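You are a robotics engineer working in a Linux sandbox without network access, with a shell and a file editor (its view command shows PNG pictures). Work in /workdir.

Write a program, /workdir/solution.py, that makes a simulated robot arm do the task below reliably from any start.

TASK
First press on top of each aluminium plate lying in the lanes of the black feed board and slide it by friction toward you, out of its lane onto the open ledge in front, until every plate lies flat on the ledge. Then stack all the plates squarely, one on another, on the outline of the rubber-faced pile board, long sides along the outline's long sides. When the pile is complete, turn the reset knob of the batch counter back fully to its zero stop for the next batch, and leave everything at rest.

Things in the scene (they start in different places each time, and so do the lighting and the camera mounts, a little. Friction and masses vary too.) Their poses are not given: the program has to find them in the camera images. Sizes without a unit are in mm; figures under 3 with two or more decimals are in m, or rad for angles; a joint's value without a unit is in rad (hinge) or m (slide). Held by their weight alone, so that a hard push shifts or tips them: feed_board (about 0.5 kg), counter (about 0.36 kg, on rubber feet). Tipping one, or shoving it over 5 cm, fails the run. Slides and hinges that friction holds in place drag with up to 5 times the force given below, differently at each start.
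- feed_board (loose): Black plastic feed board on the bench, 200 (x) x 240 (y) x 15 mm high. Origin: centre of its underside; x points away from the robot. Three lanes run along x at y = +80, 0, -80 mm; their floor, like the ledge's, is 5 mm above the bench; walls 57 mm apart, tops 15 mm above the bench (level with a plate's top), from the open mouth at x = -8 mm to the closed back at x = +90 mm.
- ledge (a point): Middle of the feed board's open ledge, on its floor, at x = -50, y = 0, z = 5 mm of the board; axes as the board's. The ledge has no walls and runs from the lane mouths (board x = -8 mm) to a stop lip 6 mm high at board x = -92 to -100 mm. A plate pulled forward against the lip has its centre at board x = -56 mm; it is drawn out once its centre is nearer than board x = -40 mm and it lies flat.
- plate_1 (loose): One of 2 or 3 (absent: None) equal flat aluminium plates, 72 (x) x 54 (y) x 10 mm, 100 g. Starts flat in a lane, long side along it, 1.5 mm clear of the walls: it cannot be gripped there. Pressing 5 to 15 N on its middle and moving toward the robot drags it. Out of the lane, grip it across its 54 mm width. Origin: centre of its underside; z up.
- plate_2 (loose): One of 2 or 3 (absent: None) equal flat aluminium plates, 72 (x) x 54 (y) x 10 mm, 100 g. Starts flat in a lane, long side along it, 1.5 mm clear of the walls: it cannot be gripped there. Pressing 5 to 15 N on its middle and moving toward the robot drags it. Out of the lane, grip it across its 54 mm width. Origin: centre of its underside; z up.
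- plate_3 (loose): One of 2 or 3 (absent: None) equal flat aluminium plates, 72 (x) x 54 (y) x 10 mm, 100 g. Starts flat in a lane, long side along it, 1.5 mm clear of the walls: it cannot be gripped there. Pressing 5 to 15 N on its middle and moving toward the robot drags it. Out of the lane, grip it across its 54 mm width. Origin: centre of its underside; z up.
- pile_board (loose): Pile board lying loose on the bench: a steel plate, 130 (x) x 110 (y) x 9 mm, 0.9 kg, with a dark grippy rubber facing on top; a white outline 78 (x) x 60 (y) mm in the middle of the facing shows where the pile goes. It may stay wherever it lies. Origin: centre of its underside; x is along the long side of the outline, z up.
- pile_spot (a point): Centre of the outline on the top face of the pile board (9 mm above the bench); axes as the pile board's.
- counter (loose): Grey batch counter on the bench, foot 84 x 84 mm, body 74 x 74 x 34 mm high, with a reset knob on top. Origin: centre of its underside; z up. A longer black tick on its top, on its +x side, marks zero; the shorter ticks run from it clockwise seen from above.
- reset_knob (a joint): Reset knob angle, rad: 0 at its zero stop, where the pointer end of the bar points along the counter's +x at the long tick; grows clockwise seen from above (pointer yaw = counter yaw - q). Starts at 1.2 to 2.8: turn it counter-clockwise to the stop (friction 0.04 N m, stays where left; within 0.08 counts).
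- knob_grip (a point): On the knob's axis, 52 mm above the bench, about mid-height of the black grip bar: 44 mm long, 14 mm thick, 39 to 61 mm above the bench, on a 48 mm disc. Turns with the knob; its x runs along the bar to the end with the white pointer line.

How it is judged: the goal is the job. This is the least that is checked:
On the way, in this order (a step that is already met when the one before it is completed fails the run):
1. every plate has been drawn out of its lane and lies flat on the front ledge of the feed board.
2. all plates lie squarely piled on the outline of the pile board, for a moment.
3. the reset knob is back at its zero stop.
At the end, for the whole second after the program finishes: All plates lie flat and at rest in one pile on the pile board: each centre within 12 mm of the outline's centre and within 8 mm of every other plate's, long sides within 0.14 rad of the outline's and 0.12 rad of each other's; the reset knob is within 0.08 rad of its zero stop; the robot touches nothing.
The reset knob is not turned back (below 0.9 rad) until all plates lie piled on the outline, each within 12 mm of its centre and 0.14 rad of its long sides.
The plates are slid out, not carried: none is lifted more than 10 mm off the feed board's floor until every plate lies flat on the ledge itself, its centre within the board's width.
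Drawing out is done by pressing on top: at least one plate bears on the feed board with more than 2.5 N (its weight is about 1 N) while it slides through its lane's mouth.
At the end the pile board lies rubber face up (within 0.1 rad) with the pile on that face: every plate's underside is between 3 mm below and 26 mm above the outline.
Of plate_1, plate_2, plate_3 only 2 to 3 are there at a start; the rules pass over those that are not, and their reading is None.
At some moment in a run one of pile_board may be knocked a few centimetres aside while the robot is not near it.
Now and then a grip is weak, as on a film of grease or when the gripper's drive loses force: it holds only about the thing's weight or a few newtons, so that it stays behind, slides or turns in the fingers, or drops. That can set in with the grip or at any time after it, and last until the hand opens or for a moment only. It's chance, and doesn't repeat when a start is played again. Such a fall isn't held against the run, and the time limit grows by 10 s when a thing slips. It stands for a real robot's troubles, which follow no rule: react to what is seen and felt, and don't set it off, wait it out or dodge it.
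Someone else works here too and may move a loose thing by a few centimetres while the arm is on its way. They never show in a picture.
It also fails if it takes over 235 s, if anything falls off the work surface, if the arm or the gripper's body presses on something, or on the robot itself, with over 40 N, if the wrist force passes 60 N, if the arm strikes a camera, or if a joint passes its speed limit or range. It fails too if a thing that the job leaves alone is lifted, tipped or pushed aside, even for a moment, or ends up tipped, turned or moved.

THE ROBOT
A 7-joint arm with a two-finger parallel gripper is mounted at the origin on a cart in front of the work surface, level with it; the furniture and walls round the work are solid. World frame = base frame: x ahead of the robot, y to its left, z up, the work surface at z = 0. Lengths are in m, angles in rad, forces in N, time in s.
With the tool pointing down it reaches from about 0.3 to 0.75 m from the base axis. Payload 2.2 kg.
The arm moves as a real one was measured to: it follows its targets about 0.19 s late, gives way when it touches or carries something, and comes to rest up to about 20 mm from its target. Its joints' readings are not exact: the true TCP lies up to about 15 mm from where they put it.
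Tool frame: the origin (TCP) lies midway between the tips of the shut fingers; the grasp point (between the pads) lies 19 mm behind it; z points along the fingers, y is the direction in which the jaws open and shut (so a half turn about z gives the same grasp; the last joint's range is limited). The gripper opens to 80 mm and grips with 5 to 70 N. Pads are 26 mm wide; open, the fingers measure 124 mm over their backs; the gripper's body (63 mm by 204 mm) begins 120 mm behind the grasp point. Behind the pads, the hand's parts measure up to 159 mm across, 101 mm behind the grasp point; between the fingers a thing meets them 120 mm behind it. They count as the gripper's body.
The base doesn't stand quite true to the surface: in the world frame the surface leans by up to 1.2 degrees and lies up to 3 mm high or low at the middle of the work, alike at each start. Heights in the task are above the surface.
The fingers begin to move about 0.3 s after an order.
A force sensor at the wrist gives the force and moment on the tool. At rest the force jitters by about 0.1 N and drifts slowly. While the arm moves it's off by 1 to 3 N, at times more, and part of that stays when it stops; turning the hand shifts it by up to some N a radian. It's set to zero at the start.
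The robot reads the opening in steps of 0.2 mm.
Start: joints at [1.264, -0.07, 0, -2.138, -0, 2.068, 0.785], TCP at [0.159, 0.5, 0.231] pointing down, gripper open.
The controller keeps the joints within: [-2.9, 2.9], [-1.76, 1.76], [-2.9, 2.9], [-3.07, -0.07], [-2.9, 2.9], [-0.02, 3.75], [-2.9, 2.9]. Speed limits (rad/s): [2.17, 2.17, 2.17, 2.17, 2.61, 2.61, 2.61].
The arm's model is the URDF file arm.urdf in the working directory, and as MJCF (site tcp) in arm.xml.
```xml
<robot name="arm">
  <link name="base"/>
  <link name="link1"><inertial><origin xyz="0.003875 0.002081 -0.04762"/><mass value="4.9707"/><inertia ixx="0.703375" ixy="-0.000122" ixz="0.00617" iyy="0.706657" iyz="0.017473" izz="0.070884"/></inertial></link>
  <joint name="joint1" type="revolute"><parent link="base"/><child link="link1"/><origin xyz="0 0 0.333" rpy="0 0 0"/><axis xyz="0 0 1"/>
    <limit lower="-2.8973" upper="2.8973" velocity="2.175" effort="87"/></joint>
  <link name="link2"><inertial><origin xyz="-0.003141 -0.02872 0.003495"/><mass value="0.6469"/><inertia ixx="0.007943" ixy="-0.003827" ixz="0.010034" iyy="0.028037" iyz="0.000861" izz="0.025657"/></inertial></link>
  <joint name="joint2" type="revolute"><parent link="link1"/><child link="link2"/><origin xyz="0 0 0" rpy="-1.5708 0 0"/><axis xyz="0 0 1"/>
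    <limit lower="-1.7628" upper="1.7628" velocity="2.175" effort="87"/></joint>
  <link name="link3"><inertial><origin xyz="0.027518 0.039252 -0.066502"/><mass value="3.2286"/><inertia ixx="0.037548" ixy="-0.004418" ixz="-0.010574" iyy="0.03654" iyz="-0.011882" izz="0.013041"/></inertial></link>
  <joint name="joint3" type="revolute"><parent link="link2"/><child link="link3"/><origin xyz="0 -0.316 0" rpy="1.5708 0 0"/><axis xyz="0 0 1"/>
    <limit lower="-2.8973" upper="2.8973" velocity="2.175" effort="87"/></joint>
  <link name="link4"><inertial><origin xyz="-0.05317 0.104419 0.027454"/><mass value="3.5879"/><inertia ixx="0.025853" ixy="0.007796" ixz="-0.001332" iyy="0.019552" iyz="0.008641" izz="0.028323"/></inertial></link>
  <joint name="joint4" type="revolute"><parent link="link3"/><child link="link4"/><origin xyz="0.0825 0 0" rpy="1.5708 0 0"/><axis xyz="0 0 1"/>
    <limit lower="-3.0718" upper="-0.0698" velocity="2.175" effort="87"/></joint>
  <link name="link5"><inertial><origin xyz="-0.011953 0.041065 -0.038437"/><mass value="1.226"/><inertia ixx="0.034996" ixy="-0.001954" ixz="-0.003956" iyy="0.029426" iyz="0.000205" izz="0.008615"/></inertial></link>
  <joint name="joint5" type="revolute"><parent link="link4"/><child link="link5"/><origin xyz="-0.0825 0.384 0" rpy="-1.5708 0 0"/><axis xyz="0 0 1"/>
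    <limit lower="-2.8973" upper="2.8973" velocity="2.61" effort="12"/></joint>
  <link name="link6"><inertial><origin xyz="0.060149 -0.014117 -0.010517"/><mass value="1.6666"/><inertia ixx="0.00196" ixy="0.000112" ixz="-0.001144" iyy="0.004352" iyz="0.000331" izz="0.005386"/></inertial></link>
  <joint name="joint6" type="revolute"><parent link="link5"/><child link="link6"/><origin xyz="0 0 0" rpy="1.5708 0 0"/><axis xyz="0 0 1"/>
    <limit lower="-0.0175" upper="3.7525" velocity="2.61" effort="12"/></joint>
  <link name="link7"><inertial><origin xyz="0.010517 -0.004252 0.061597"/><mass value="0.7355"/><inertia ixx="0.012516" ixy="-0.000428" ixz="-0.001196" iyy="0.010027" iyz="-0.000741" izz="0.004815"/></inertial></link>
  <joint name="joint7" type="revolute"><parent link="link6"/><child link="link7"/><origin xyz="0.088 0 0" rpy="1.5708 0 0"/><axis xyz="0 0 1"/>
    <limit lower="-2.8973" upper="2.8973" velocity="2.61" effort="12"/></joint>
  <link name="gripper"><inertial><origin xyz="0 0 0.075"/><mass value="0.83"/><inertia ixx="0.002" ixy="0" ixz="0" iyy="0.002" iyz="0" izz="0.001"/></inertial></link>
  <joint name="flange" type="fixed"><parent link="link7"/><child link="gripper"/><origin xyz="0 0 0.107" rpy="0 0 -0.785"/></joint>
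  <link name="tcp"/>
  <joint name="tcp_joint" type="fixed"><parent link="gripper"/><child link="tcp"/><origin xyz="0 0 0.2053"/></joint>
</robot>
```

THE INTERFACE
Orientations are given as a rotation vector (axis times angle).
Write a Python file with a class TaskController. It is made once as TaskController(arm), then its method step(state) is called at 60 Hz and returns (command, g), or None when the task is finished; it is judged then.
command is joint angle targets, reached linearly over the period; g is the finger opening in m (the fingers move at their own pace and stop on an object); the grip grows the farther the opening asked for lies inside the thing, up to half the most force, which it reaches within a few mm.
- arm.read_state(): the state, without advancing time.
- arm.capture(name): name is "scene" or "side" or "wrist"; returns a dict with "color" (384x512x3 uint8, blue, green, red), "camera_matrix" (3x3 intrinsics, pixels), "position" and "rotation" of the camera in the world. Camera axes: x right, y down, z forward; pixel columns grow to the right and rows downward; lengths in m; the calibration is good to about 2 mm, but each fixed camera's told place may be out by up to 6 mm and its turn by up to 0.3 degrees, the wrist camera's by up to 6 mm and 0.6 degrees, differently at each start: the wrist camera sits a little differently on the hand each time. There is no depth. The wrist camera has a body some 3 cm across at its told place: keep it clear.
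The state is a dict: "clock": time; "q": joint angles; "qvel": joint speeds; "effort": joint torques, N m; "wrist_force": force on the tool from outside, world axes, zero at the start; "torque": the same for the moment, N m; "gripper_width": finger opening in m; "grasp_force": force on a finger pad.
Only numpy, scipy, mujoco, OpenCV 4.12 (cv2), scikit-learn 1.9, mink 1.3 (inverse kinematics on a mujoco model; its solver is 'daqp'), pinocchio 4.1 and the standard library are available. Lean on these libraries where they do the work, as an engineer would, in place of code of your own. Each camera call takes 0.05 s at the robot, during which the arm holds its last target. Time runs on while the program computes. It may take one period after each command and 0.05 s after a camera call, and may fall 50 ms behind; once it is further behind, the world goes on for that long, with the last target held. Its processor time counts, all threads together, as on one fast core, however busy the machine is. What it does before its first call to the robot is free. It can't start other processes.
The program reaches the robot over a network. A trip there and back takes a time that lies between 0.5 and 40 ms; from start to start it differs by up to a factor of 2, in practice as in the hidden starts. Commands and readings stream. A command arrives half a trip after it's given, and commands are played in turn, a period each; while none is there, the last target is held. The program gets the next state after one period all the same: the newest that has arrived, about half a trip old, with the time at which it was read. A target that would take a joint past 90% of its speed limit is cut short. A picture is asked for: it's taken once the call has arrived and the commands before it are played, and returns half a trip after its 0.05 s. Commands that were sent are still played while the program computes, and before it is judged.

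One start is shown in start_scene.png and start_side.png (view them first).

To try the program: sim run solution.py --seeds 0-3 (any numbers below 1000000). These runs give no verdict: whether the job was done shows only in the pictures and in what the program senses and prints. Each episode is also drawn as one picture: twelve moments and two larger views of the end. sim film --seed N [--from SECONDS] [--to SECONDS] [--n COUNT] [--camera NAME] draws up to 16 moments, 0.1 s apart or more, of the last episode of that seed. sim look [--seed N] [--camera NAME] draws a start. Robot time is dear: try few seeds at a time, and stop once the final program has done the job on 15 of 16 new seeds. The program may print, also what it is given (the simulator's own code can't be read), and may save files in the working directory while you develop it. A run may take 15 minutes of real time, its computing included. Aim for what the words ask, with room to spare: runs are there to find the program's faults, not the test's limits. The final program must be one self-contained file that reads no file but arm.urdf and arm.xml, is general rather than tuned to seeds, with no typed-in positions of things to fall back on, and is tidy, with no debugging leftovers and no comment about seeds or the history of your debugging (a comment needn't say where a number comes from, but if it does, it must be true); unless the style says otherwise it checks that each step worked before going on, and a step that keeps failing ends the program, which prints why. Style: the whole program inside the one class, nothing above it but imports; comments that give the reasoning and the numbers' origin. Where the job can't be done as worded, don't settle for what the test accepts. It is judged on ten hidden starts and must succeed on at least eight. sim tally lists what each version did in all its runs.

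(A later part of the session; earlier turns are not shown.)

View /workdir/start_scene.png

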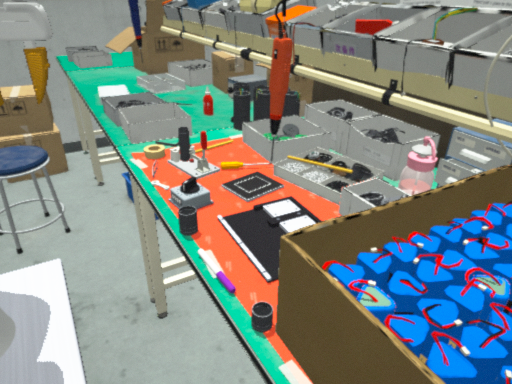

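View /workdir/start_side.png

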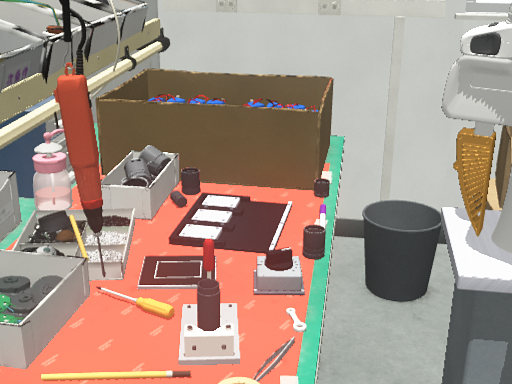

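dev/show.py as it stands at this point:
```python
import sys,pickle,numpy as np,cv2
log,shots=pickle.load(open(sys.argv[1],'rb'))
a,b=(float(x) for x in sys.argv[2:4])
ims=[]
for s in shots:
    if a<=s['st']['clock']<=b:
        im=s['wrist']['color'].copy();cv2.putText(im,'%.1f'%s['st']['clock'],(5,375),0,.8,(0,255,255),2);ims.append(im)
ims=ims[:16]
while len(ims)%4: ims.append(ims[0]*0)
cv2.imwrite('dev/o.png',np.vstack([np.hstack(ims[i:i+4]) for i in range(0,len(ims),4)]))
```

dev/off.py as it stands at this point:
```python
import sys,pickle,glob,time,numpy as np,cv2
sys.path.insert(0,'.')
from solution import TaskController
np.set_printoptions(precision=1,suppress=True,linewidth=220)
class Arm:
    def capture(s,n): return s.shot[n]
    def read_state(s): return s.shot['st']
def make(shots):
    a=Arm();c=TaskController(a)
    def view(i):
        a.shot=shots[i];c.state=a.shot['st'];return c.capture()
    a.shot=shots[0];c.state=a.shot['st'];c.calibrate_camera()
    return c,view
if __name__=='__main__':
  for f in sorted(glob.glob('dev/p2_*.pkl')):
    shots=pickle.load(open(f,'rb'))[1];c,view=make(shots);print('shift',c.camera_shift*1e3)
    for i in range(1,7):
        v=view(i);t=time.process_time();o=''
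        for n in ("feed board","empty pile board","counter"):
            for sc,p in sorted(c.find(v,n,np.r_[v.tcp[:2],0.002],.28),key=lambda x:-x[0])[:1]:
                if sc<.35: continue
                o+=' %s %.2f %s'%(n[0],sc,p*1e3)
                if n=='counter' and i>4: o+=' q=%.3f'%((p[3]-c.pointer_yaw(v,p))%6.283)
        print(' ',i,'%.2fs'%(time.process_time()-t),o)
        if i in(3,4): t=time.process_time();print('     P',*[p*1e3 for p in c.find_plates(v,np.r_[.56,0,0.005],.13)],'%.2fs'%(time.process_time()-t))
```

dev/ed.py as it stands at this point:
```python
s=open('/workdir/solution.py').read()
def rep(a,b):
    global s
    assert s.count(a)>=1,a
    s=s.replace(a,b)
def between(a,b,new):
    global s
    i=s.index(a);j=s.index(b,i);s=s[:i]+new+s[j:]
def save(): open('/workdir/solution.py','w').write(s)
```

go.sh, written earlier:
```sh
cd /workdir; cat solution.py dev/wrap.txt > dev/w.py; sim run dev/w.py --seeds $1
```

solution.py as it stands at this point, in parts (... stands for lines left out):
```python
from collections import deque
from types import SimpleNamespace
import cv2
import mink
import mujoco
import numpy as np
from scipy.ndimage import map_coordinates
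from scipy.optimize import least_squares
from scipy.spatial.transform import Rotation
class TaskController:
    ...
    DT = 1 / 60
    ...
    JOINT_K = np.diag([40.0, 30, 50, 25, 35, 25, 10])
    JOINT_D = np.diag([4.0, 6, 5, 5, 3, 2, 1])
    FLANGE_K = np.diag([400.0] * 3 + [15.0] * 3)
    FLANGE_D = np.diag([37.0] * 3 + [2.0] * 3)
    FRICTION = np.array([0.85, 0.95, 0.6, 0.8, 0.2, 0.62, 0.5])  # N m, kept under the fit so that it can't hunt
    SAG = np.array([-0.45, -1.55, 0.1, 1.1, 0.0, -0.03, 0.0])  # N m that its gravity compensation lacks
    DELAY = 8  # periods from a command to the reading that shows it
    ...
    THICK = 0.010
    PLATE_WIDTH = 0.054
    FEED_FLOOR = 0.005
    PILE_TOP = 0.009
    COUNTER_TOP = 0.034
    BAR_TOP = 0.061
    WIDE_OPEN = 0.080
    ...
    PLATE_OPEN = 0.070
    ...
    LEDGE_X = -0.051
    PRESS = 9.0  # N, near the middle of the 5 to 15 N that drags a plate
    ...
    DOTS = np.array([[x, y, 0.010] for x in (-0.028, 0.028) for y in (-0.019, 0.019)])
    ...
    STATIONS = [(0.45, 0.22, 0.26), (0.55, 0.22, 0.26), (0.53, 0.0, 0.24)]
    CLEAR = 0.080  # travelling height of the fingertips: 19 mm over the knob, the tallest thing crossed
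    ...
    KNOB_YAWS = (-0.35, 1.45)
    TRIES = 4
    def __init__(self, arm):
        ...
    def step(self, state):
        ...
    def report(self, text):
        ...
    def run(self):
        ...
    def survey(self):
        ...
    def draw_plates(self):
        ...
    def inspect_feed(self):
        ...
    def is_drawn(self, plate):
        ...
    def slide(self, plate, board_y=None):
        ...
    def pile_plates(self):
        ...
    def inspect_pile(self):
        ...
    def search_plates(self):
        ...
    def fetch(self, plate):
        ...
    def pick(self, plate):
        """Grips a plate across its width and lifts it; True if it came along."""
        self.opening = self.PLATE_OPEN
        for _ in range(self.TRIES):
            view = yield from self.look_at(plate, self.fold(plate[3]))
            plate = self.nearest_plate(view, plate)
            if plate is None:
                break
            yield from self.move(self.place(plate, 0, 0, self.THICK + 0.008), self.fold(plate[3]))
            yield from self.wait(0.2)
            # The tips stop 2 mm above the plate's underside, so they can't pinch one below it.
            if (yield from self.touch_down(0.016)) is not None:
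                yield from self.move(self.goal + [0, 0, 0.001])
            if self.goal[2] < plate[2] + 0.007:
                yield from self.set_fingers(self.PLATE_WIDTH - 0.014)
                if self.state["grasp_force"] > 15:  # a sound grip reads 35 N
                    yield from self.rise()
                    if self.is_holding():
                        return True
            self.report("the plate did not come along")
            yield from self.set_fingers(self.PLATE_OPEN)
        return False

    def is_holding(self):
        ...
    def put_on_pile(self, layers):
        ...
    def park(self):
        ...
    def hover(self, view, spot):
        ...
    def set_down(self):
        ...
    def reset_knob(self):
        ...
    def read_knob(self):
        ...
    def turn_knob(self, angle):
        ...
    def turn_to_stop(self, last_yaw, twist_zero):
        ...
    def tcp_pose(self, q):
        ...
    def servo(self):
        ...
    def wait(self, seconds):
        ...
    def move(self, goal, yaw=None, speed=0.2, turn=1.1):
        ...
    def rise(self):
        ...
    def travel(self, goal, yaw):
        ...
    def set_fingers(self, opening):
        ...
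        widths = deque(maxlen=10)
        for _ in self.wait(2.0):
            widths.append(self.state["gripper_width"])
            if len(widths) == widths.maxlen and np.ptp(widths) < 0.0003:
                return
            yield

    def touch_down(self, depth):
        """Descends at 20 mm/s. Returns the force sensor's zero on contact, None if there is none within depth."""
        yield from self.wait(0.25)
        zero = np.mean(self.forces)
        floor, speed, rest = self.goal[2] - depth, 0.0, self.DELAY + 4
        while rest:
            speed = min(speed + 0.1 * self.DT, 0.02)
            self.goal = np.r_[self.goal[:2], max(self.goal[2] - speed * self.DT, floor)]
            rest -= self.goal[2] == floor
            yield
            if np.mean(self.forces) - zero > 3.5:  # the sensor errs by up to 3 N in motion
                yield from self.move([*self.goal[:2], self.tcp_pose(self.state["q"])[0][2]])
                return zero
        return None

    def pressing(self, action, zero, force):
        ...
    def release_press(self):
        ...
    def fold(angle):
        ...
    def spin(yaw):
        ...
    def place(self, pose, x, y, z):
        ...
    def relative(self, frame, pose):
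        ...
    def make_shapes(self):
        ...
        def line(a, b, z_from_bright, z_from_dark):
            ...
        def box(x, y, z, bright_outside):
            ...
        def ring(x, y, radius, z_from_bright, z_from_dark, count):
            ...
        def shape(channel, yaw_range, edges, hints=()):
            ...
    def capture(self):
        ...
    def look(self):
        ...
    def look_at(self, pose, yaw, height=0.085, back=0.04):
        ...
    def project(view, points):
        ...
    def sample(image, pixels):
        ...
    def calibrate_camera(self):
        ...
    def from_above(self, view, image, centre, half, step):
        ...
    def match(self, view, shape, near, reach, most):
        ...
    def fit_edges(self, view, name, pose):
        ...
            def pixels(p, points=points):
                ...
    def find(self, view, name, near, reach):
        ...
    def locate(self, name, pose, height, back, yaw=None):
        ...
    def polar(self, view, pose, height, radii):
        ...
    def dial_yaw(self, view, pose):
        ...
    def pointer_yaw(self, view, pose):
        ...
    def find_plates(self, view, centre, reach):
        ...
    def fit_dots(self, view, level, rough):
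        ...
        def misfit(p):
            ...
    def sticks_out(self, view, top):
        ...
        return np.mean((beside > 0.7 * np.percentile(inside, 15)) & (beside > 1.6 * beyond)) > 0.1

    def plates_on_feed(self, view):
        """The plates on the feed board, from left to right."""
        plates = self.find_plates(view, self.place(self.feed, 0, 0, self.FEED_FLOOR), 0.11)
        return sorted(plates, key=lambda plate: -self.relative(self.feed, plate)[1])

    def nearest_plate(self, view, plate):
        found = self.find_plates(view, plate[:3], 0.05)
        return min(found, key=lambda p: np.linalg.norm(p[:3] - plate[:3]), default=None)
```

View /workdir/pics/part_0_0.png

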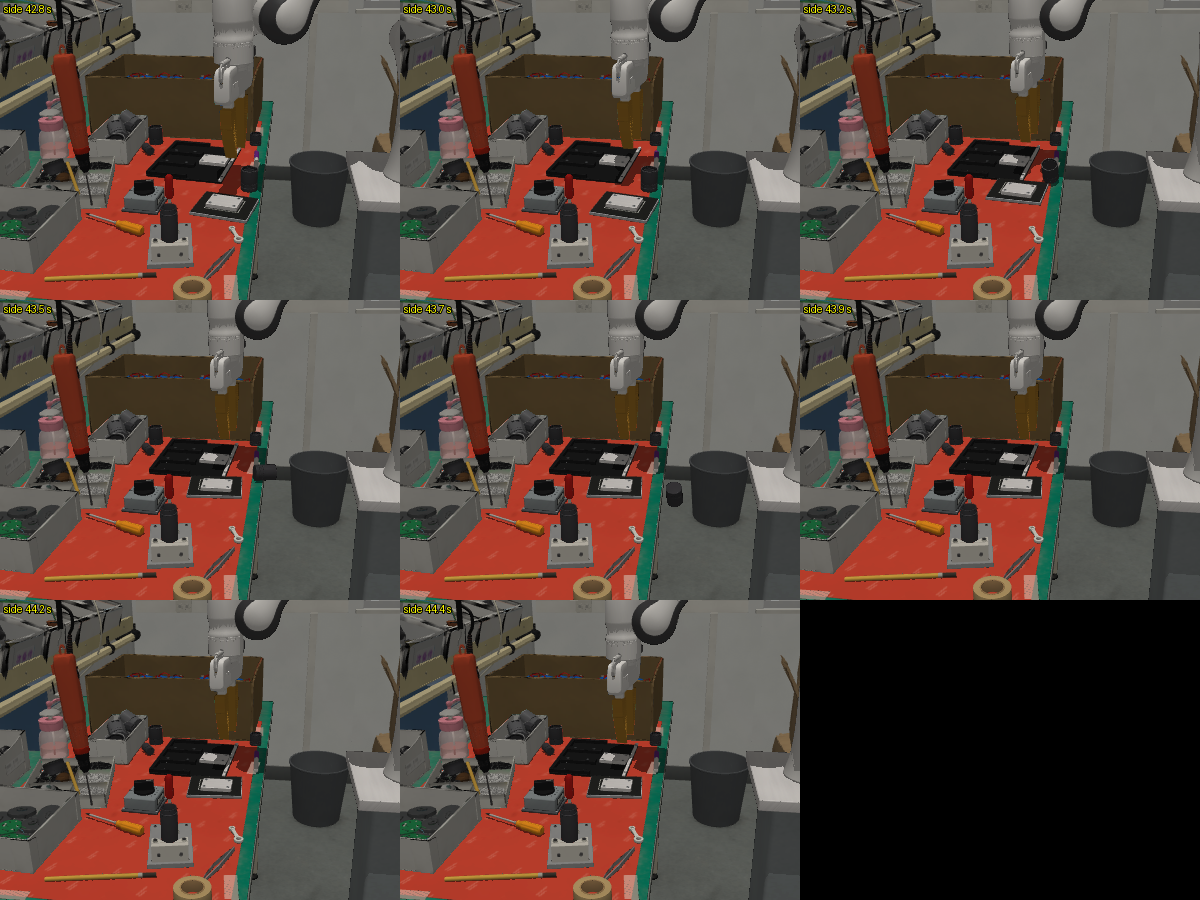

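```bash
cd /workdir; python dev/show.py dev/r_20789423.pkl 40 52; sed -i "s/^    def touch_down/    def touch_down_/; s/^    def nearest_plate/    def nearest_plate_/" dev/wrap.txt; sh dev/go.sh 0;  sh dev/go.sh 5-10
```

View /workdir/dev/o.png

```text
seed 0: ran (137.57 s, 8.75 s of it while the program computed)
  peaks (forces smoothed over 0.04 s; joint_speed as a share of its limit): {'wrist_N': 22.77, 'joint_speed': 0.8}; upsets: ['pile_board knocked at 45.3 s']
  printed:
      9.3 s  found 2 plates
     28.1 s  2 of 2 plates on the ledge
     30.4 s  the outline is empty
     44.0 s  layer 1 is off by (0.3, 0.4) mm and -0.002 rad
     49.5 s  the plate did not come along
     58.8 s  the pile board has moved
     72.6 s  layer 1 is off by (-5.3, 11.3) mm and -0.071 rad: the pile is not square
     84.7 s  layer 1 is off by (0.7, 0.3) mm and -0.003 rad
     97.7 s  layer 2 is off by (1.3, 0.3) mm and -0.007 rad
     99.6 s  knob at 2.784 rad
    111.1 s  knob at 1.654 rad
    122.9 s  knob at 0.092 rad
    133.6 s  knob at -0.010 rad
    135.2 s  layer 2 is off by (1.2, 0.2) mm and -0.004 rad
    135.2 s  done
    dev/r_21064328.pkl
seed 0 drawn, picture: /workdir/pics/film_23_0.png
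1 run
seed 5: ran (115.97 s, 7.96 s of it while the program computed)
  peaks (forces smoothed over 0.04 s; joint_speed as a share of its limit): {'wrist_N': 22.95, 'joint_speed': 0.81}; upsets: ['pile_board knocked at 19.1 s']
  printed:
      9.1 s  found 3 plates
     35.1 s  3 of 3 plates on the ledge
     38.5 s  the outline is empty
     51.7 s  layer 1 is off by (0.9, -0.0) mm and -0.000 rad
     65.7 s  layer 2 is off by (1.3, 0.6) mm and -0.003 rad
     88.9 s  layer 3 is off by (1.6, 0.3) mm and -0.000 rad
     90.6 s  knob at 1.549 rad
    101.1 s  knob at 0.334 rad
    112.2 s  knob at -0.004 rad
    113.7 s  layer 3 is off by (1.8, 0.5) mm and -0.000 rad
    113.7 s  done
    dev/r_21168801.pkl
seed 6: ran (97.82 s, 7.47 s of it while the program computed)
  peaks (forces smoothed over 0.04 s; joint_speed as a share of its limit): {'wrist_N': 23.62, 'joint_speed': 0.81}; upsets: ['pile_board knocked at 7.2 s']
  printed:
      9.2 s  found 2 plates
     27.9 s  2 of 2 plates on the ledge
     31.5 s  the outline is empty
     46.4 s  layer 1 is off by (1.2, 0.1) mm and -0.002 rad
     70.5 s  layer 2 is off by (1.6, 0.5) mm and -0.002 rad
     72.3 s  knob at 1.365 rad
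     83.0 s  knob at 0.161 rad
     93.8 s  knob at -0.002 rad
     95.6 s  layer 2 is off by (1.7, 0.5) mm and -0.002 rad
     95.6 s  done
    dev/r_21148449.pkl
seed 7: ran (129.57 s, 8.2 s of it while the program computed)
  peaks (forces smoothed over 0.04 s; joint_speed as a share of its limit): {'wrist_N': 23.53, 'joint_speed': 0.81}; upsets: ['pile_board knocked at 11.4 s']
  printed:
      9.3 s  found 3 plates
     35.4 s  3 of 3 plates on the ledge
     38.9 s  the outline is empty
     52.3 s  layer 1 is off by (1.3, -0.0) mm and 0.001 rad
     66.7 s  layer 2 is off by (1.5, 0.7) mm and -0.001 rad
     90.7 s  layer 3 is off by (1.7, 0.5) mm and 0.000 rad
     92.5 s  knob at 2.661 rad
    103.5 s  knob at 1.741 rad
    114.7 s  knob at 0.163 rad
    125.6 s  knob at -0.014 rad
    127.2 s  layer 3 is off by (1.9, 0.6) mm and 0.000 rad
    127.2 s  done
    dev/r_21177112.pkl
seed 8: ran (99.45 s, 7.62 s of it while the program computed)
  peaks (forces smoothed over 0.04 s; joint_speed as a share of its limit): {'wrist_N': 23.71, 'joint_speed': 0.81}; upsets: ['pile_board knocked at 22.9 s', 'pile_board was moved 16 mm at 29.4 s']
  printed:
      9.3 s  found 2 plates
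     28.2 s  2 of 2 plates on the ledge
     31.6 s  the outline is empty
     46.5 s  layer 1 is off by (0.3, -0.5) mm and -0.003 rad
     70.4 s  layer 2 is off by (1.6, 0.1) mm and -0.002 rad
     72.2 s  knob at 1.830 rad
     83.0 s  knob at 1.505 rad
     95.5 s  knob at -0.005 rad
     97.2 s  layer 2 is off by (1.7, 0.1) mm and -0.001 rad
     97.2 s  done
    dev/r_21160333.pkl
seed 9: ran (148.02 s, 8.7 s of it while the program computed)
  peaks (forces smoothed over 0.04 s; joint_speed as a share of its limit): {'wrist_N': 23.05, 'joint_speed': 0.8}; upsets: ['pile_board was moved 22 mm at 36.7 s', 'pile_board knocked at 40.2 s']
  printed:
      9.1 s  found 3 plates
     35.4 s  3 of 3 plates on the ledge
     39.0 s  the outline is empty
     46.5 s  the pile board has moved
     57.2 s  the outline is empty
     70.9 s  layer 1 is off by (0.0, -0.1) mm and -0.002 rad
     85.5 s  layer 2 is off by (-0.0, 0.2) mm and -0.008 rad
    109.5 s  layer 3 is off by (-0.6, 1.0) mm and 0.001 rad
    111.5 s  knob at 2.331 rad
    122.0 s  knob at 1.959 rad
    132.9 s  knob at 0.393 rad
    143.8 s  knob at -0.010 rad
    145.7 s  layer 3 is off by (-0.4, 0.9) mm and 0.003 rad
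    145.7 s  done
    dev/r_21301904.pkl
seed 10: ran (147.52 s, 8.62 s of it while the program computed)
  peaks (forces smoothed over 0.04 s; joint_speed as a share of its limit): {'wrist_N': 22.74, 'joint_speed': 0.81}; upsets: ['pile_board knocked at 52.6 s']
  printed:
      9.2 s  found 3 plates
     35.5 s  3 of 3 plates on the ledge
     37.8 s  the outline is empty
     51.4 s  layer 1 is off by (0.8, -0.3) mm and -0.005 rad
     60.2 s  the pile board has moved
     70.7 s  layer 1 is off by (-0.7, 0.1) mm and 0.005 rad
     84.5 s  layer 2 is off by (1.3, 0.5) mm and -0.009 rad
    108.5 s  layer 3 is off by (1.7, 0.4) mm and -0.007 rad
    110.5 s  knob at 2.155 rad
    121.4 s  knob at 1.622 rad
    133.3 s  knob at 0.057 rad
    143.3 s  knob at 0.001 rad
    145.2 s  layer 3 is off by (1.5, 0.2) mm and -0.004 rad
    145.2 s  done
    dev/r_21294774.pkl
seed 5 drawn, picture: /workdir/pics/film_29_5.png
seed 6 drawn, picture: /workdir/pics/film_29_6.png
seed 7 drawn, picture: /workdir/pics/film_29_7.png
seed 8 drawn, picture: /workdir/pics/film_29_8.png
seed 9 drawn, picture: /workdir/pics/film_29_9.png
seed 10 drawn, picture: /workdir/pics/film_29_10.png
6 run
```

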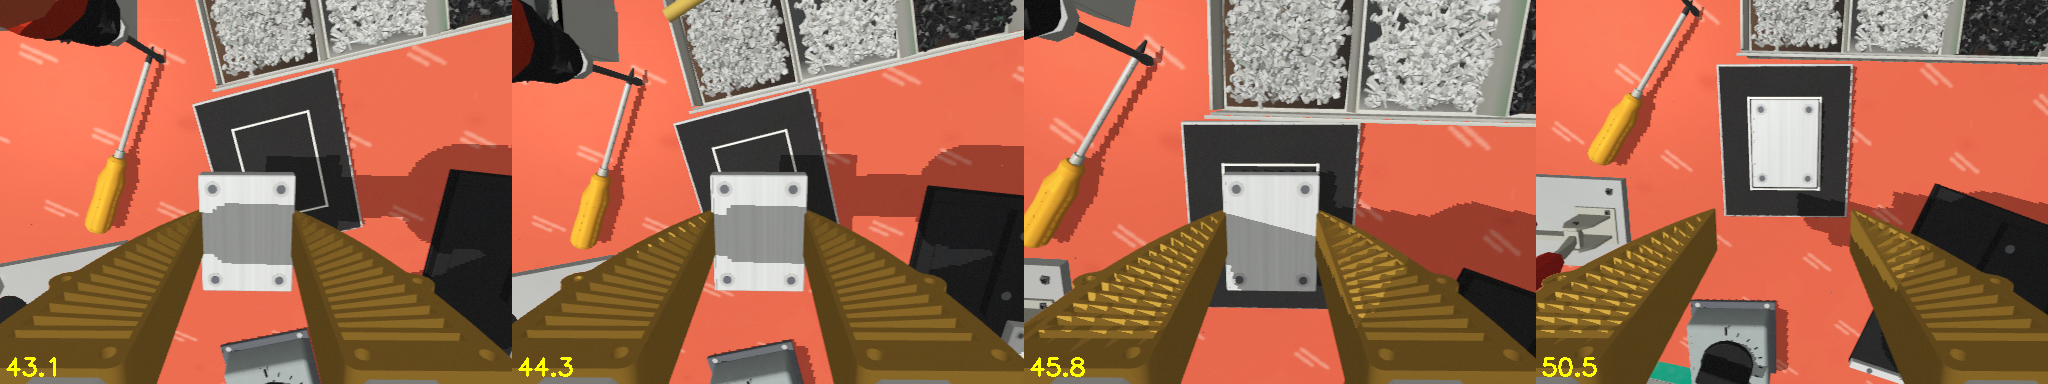

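```bash
cd /workdir; cat > dev/q5.py <<'E'
from off import *
log,shots=pickle.load(open('dev/r_20789423.pkl','rb'));c,view=make(shots)
V=[view(i) for i,s in enumerate(shots) if 43<s['st']['clock']<46]
for px in ([(162,59),(129,80),(128,62)],[(128,40),(82,69),(50,28)]):
    A=np.zeros((3,3));B=np.zeros(3)
    for v,uv in zip(V,px):
        r=v.rotation@np.linalg.inv(v.matrix)@[*uv,1];r/=np.linalg.norm(r);P=np.eye(3)-np.outer(r,r);A+=P;B+=P@v.position
    print(np.linalg.solve(A,B)*1e3)
E
python dev/q5.py
cd dev; python - <<'E'
from ed import *
rep("""            # The tips stop 2 mm above the plate's underside, so they can't pinch one below it.
            if (yield from self.touch_down(0.016))""","""            # The tips stop 3 mm above the plate's underside, so they can't pinch one below it.
            if (yield from self.touch_down(0.015))""")
rep("""            yield from self.wait(0.2)
            # The tips""","            # The tips")
save()
E
cd ..; cat > dev/drop.txt <<'E'

Base2 = TaskController
class TaskController(Base2):
    left=2; until=0; at=None
    def put_on_pile(s,layers):
        if s.left:
            s.left-=1; s.at=np.random.default_rng().uniform(0.004,0.15)
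        yield from super().put_on_pile(layers)
        s.at=None
        s.skip=True
    def step(s,st):
        r=super().step(st)
        if r is None: return r
        if s.at is not None and np.hypot(*(s.goal-s.pile[:3])[:2])<s.at+0.012:
            s.report('INJECT drop at %.3f'%s.at); s.at=None; s.until=st['clock']+0.25
        return (r[0],0.062) if st['clock']<s.until else r
E
cat solution.py dev/wrap.txt dev/drop.txt | sed 's/s.at=np.random.default_rng().uniform(0.004,0.15)/s.at=np.random.default_rng().uniform(0.03,0.22)/' > dev/wd.py; sim run dev/wd.py --seeds 11-14
```

```text
[746.4 311.6  30. ]
[746.3 309.7 100. ]
seed 11: ran (164.07 s, 10.1 s of it while the program computed)
  peaks (forces smoothed over 0.04 s; joint_speed as a share of its limit): {'wrist_N': 22.53, 'joint_speed': 0.81}; upsets: ['pile_board knocked at 25.3 s']
  printed:
      9.1 s  found 3 plates
     35.4 s  3 of 3 plates on the ledge
     38.8 s  the outline is empty
     44.9 s  INJECT drop at 0.191
     46.3 s  the plate is lost
     48.4 s  the outline is empty
     53.5 s  3 loose plates found
     59.7 s  INJECT drop at 0.179
     61.0 s  the plate is lost
     63.0 s  the outline is empty
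     68.2 s  3 loose plates found
     73.4 s  the plate did not come along
     87.1 s  layer 1 is off by (0.9, 0.1) mm and -0.010 rad
    101.6 s  layer 2 is off by (1.4, 0.5) mm and -0.001 rad
    125.1 s  layer 3 is off by (1.5, 0.6) mm and -0.003 rad
    127.0 s  knob at 2.474 rad
    137.8 s  knob at 1.763 rad
    149.0 s  knob at 0.192 rad
    159.9 s  knob at 0.002 rad
    161.7 s  layer 3 is off by (1.6, 0.7) mm and -0.004 rad
    161.7 s  done
    dev/r_21477695.pkl
seed 12: ran (145.82 s, 8.85 s of it while the program computed)
  peaks (forces smoothed over 0.04 s; joint_speed as a share of its limit): {'wrist_N': 22.58, 'joint_speed': 0.81}; upsets: ['pile_board knocked at 9.4 s']
  printed:
      9.3 s  found 3 plates
     35.4 s  3 of 3 plates on the ledge
     38.7 s  the outline is empty
     45.3 s  INJECT drop at 0.045
     46.2 s  the plate is lost
     48.3 s  layer 1 is off by (-12.7, 22.7) mm and -0.041 rad: the pile is not square
     53.3 s  INJECT drop at 0.210
     54.3 s  the plate is lost
     56.4 s  layer 1 is off by (-22.0, -2.4) mm and -0.070 rad: the pile is not square
     68.3 s  layer 1 is off by (1.0, 0.2) mm and -0.001 rad
     82.8 s  layer 2 is off by (1.4, 0.3) mm and -0.006 rad
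    106.3 s  layer 3 is off by (1.7, 0.3) mm and -0.000 rad
    108.3 s  knob at 2.232 rad
    119.0 s  knob at 1.964 rad
    130.3 s  knob at 0.389 rad
    141.6 s  knob at -0.015 rad
    143.4 s  layer 3 is off by (1.7, 0.2) mm and 0.000 rad
    143.4 s  done
    dev/r_21459612.pkl
seed 13: ran (156.11 s, 9.78 s of it while the program computed)
  peaks (forces smoothed over 0.04 s; joint_speed as a share of its limit): {'wrist_N': 22.87, 'joint_speed': 0.79}; upsets: ['pile_board was moved 32 mm at 12.0 s', 'pile_board knocked at 69.2 s']
  printed:
      9.3 s  found 3 plates
     35.6 s  3 of 3 plates on the ledge
     38.9 s  the outline is empty
     45.0 s  INJECT drop at 0.073
     46.0 s  the plate is lost
     48.0 s  layer 1 is off by (-18.3, 11.6) mm and 0.005 rad: the pile is not square
     53.1 s  INJECT drop at 0.060
     54.0 s  the plate is lost
     56.0 s  layer 1 is off by (-15.8, -21.6) mm and 0.079 rad: the pile is not square
     68.0 s  layer 1 is off by (1.0, -0.6) mm and -0.010 rad
     76.2 s  the pile board has moved
     87.7 s  layer 1 is off by (-2.4, 7.3) mm and 0.080 rad: the pile is not square
     99.6 s  layer 1 is off by (0.9, 1.3) mm and -0.001 rad
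    112.5 s  layer 2 is off by (1.2, 1.0) mm and -0.004 rad
    126.7 s  layer 3 is off by (1.4, 0.4) mm and -0.006 rad
    128.7 s  knob at 2.145 rad
    139.7 s  knob at 1.432 rad
    151.8 s  knob at 0.016 rad
    153.7 s  layer 3 is off by (1.4, 0.5) mm and -0.006 rad
    153.7 s  done
    dev/r_21478057.pkl
seed 14: stopped at 245.01 s: out of time (245.01 s, 13.57 s of it while the program computed)
  peaks (forces smoothed over 0.04 s; joint_speed as a share of its limit): {'wrist_N': 10.04, 'joint_speed': 0.79}; upsets: ['pile_board knocked at 18.8 s']
  printed:
      9.2 s  found 3 plates
     35.8 s  3 of 3 plates on the ledge
     39.3 s  the outline is empty
     44.8 s  INJECT drop at 0.216
     46.2 s  the plate is lost
     48.4 s  the outline is empty
     53.2 s  3 loose plates found
     58.7 s  INJECT drop at 0.129
     60.1 s  the plate is lost
     62.2 s  the outline is empty
     67.0 s  3 loose plates found
     72.4 s  the plate did not come along
     78.8 s  the plate did not come along
     85.2 s  the plate did not come along
     91.7 s  the plate did not come along
     94.7 s  the outline is empty
     99.5 s  3 loose plates found
    105.0 s  the plate did not come along
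    111.4 s  the plate did not come along
    117.9 s  the plate did not come along
    124.3 s  the plate did not come along
    127.3 s  the outline is empty
    132.2 s  3 loose plates found
    137.6 s  the plate did not come along
    143.6 s  the plate did not come along
    149.2 s  the plate did not come along
    154.9 s  the plate did not come along
    159.2 s  the outline is empty
    164.2 s  3 loose plates found
    168.8 s  the plate did not come along
    174.2 s  the plate did not come along
    179.5 s  the plate did not come along
    185.2 s  the plate did not come along
    188.3 s  the outline is empty
    193.3 s  3 loose plates found
    198.1 s  the plate did not come along
    203.5 s  the plate did not come along
    208.9 s  the plate did not come along
    214.2 s  the plate did not come along
    217.0 s  the outline is empty
    222.0 s  3 loose plates found
    226.7 s  the plate did not come along
    232.1 s  the plate did not come along
    237.4 s  the plate did not come along
    242.7 s  the plate did not come along
seed 11 drawn, picture: /workdir/pics/film_33_11.png
seed 12 drawn, picture: /workdir/pics/film_33_12.png
seed 13 drawn, picture: /workdir/pics/film_33_13.png
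seed 14 drawn, picture: /workdir/pics/film_33_14.png
4 run
```

```bash
cd /workdir; sim film --seed 14 --from 58.5 --to 79 --n 12 --camera wrist;  python dev/show.py dev/r_21477695.pkl 60 80
```

View /workdir/dev/o.png

View /workdir/pics/film_33_14.png

```text
picture: /workdir/pics/part_1_14.png
```

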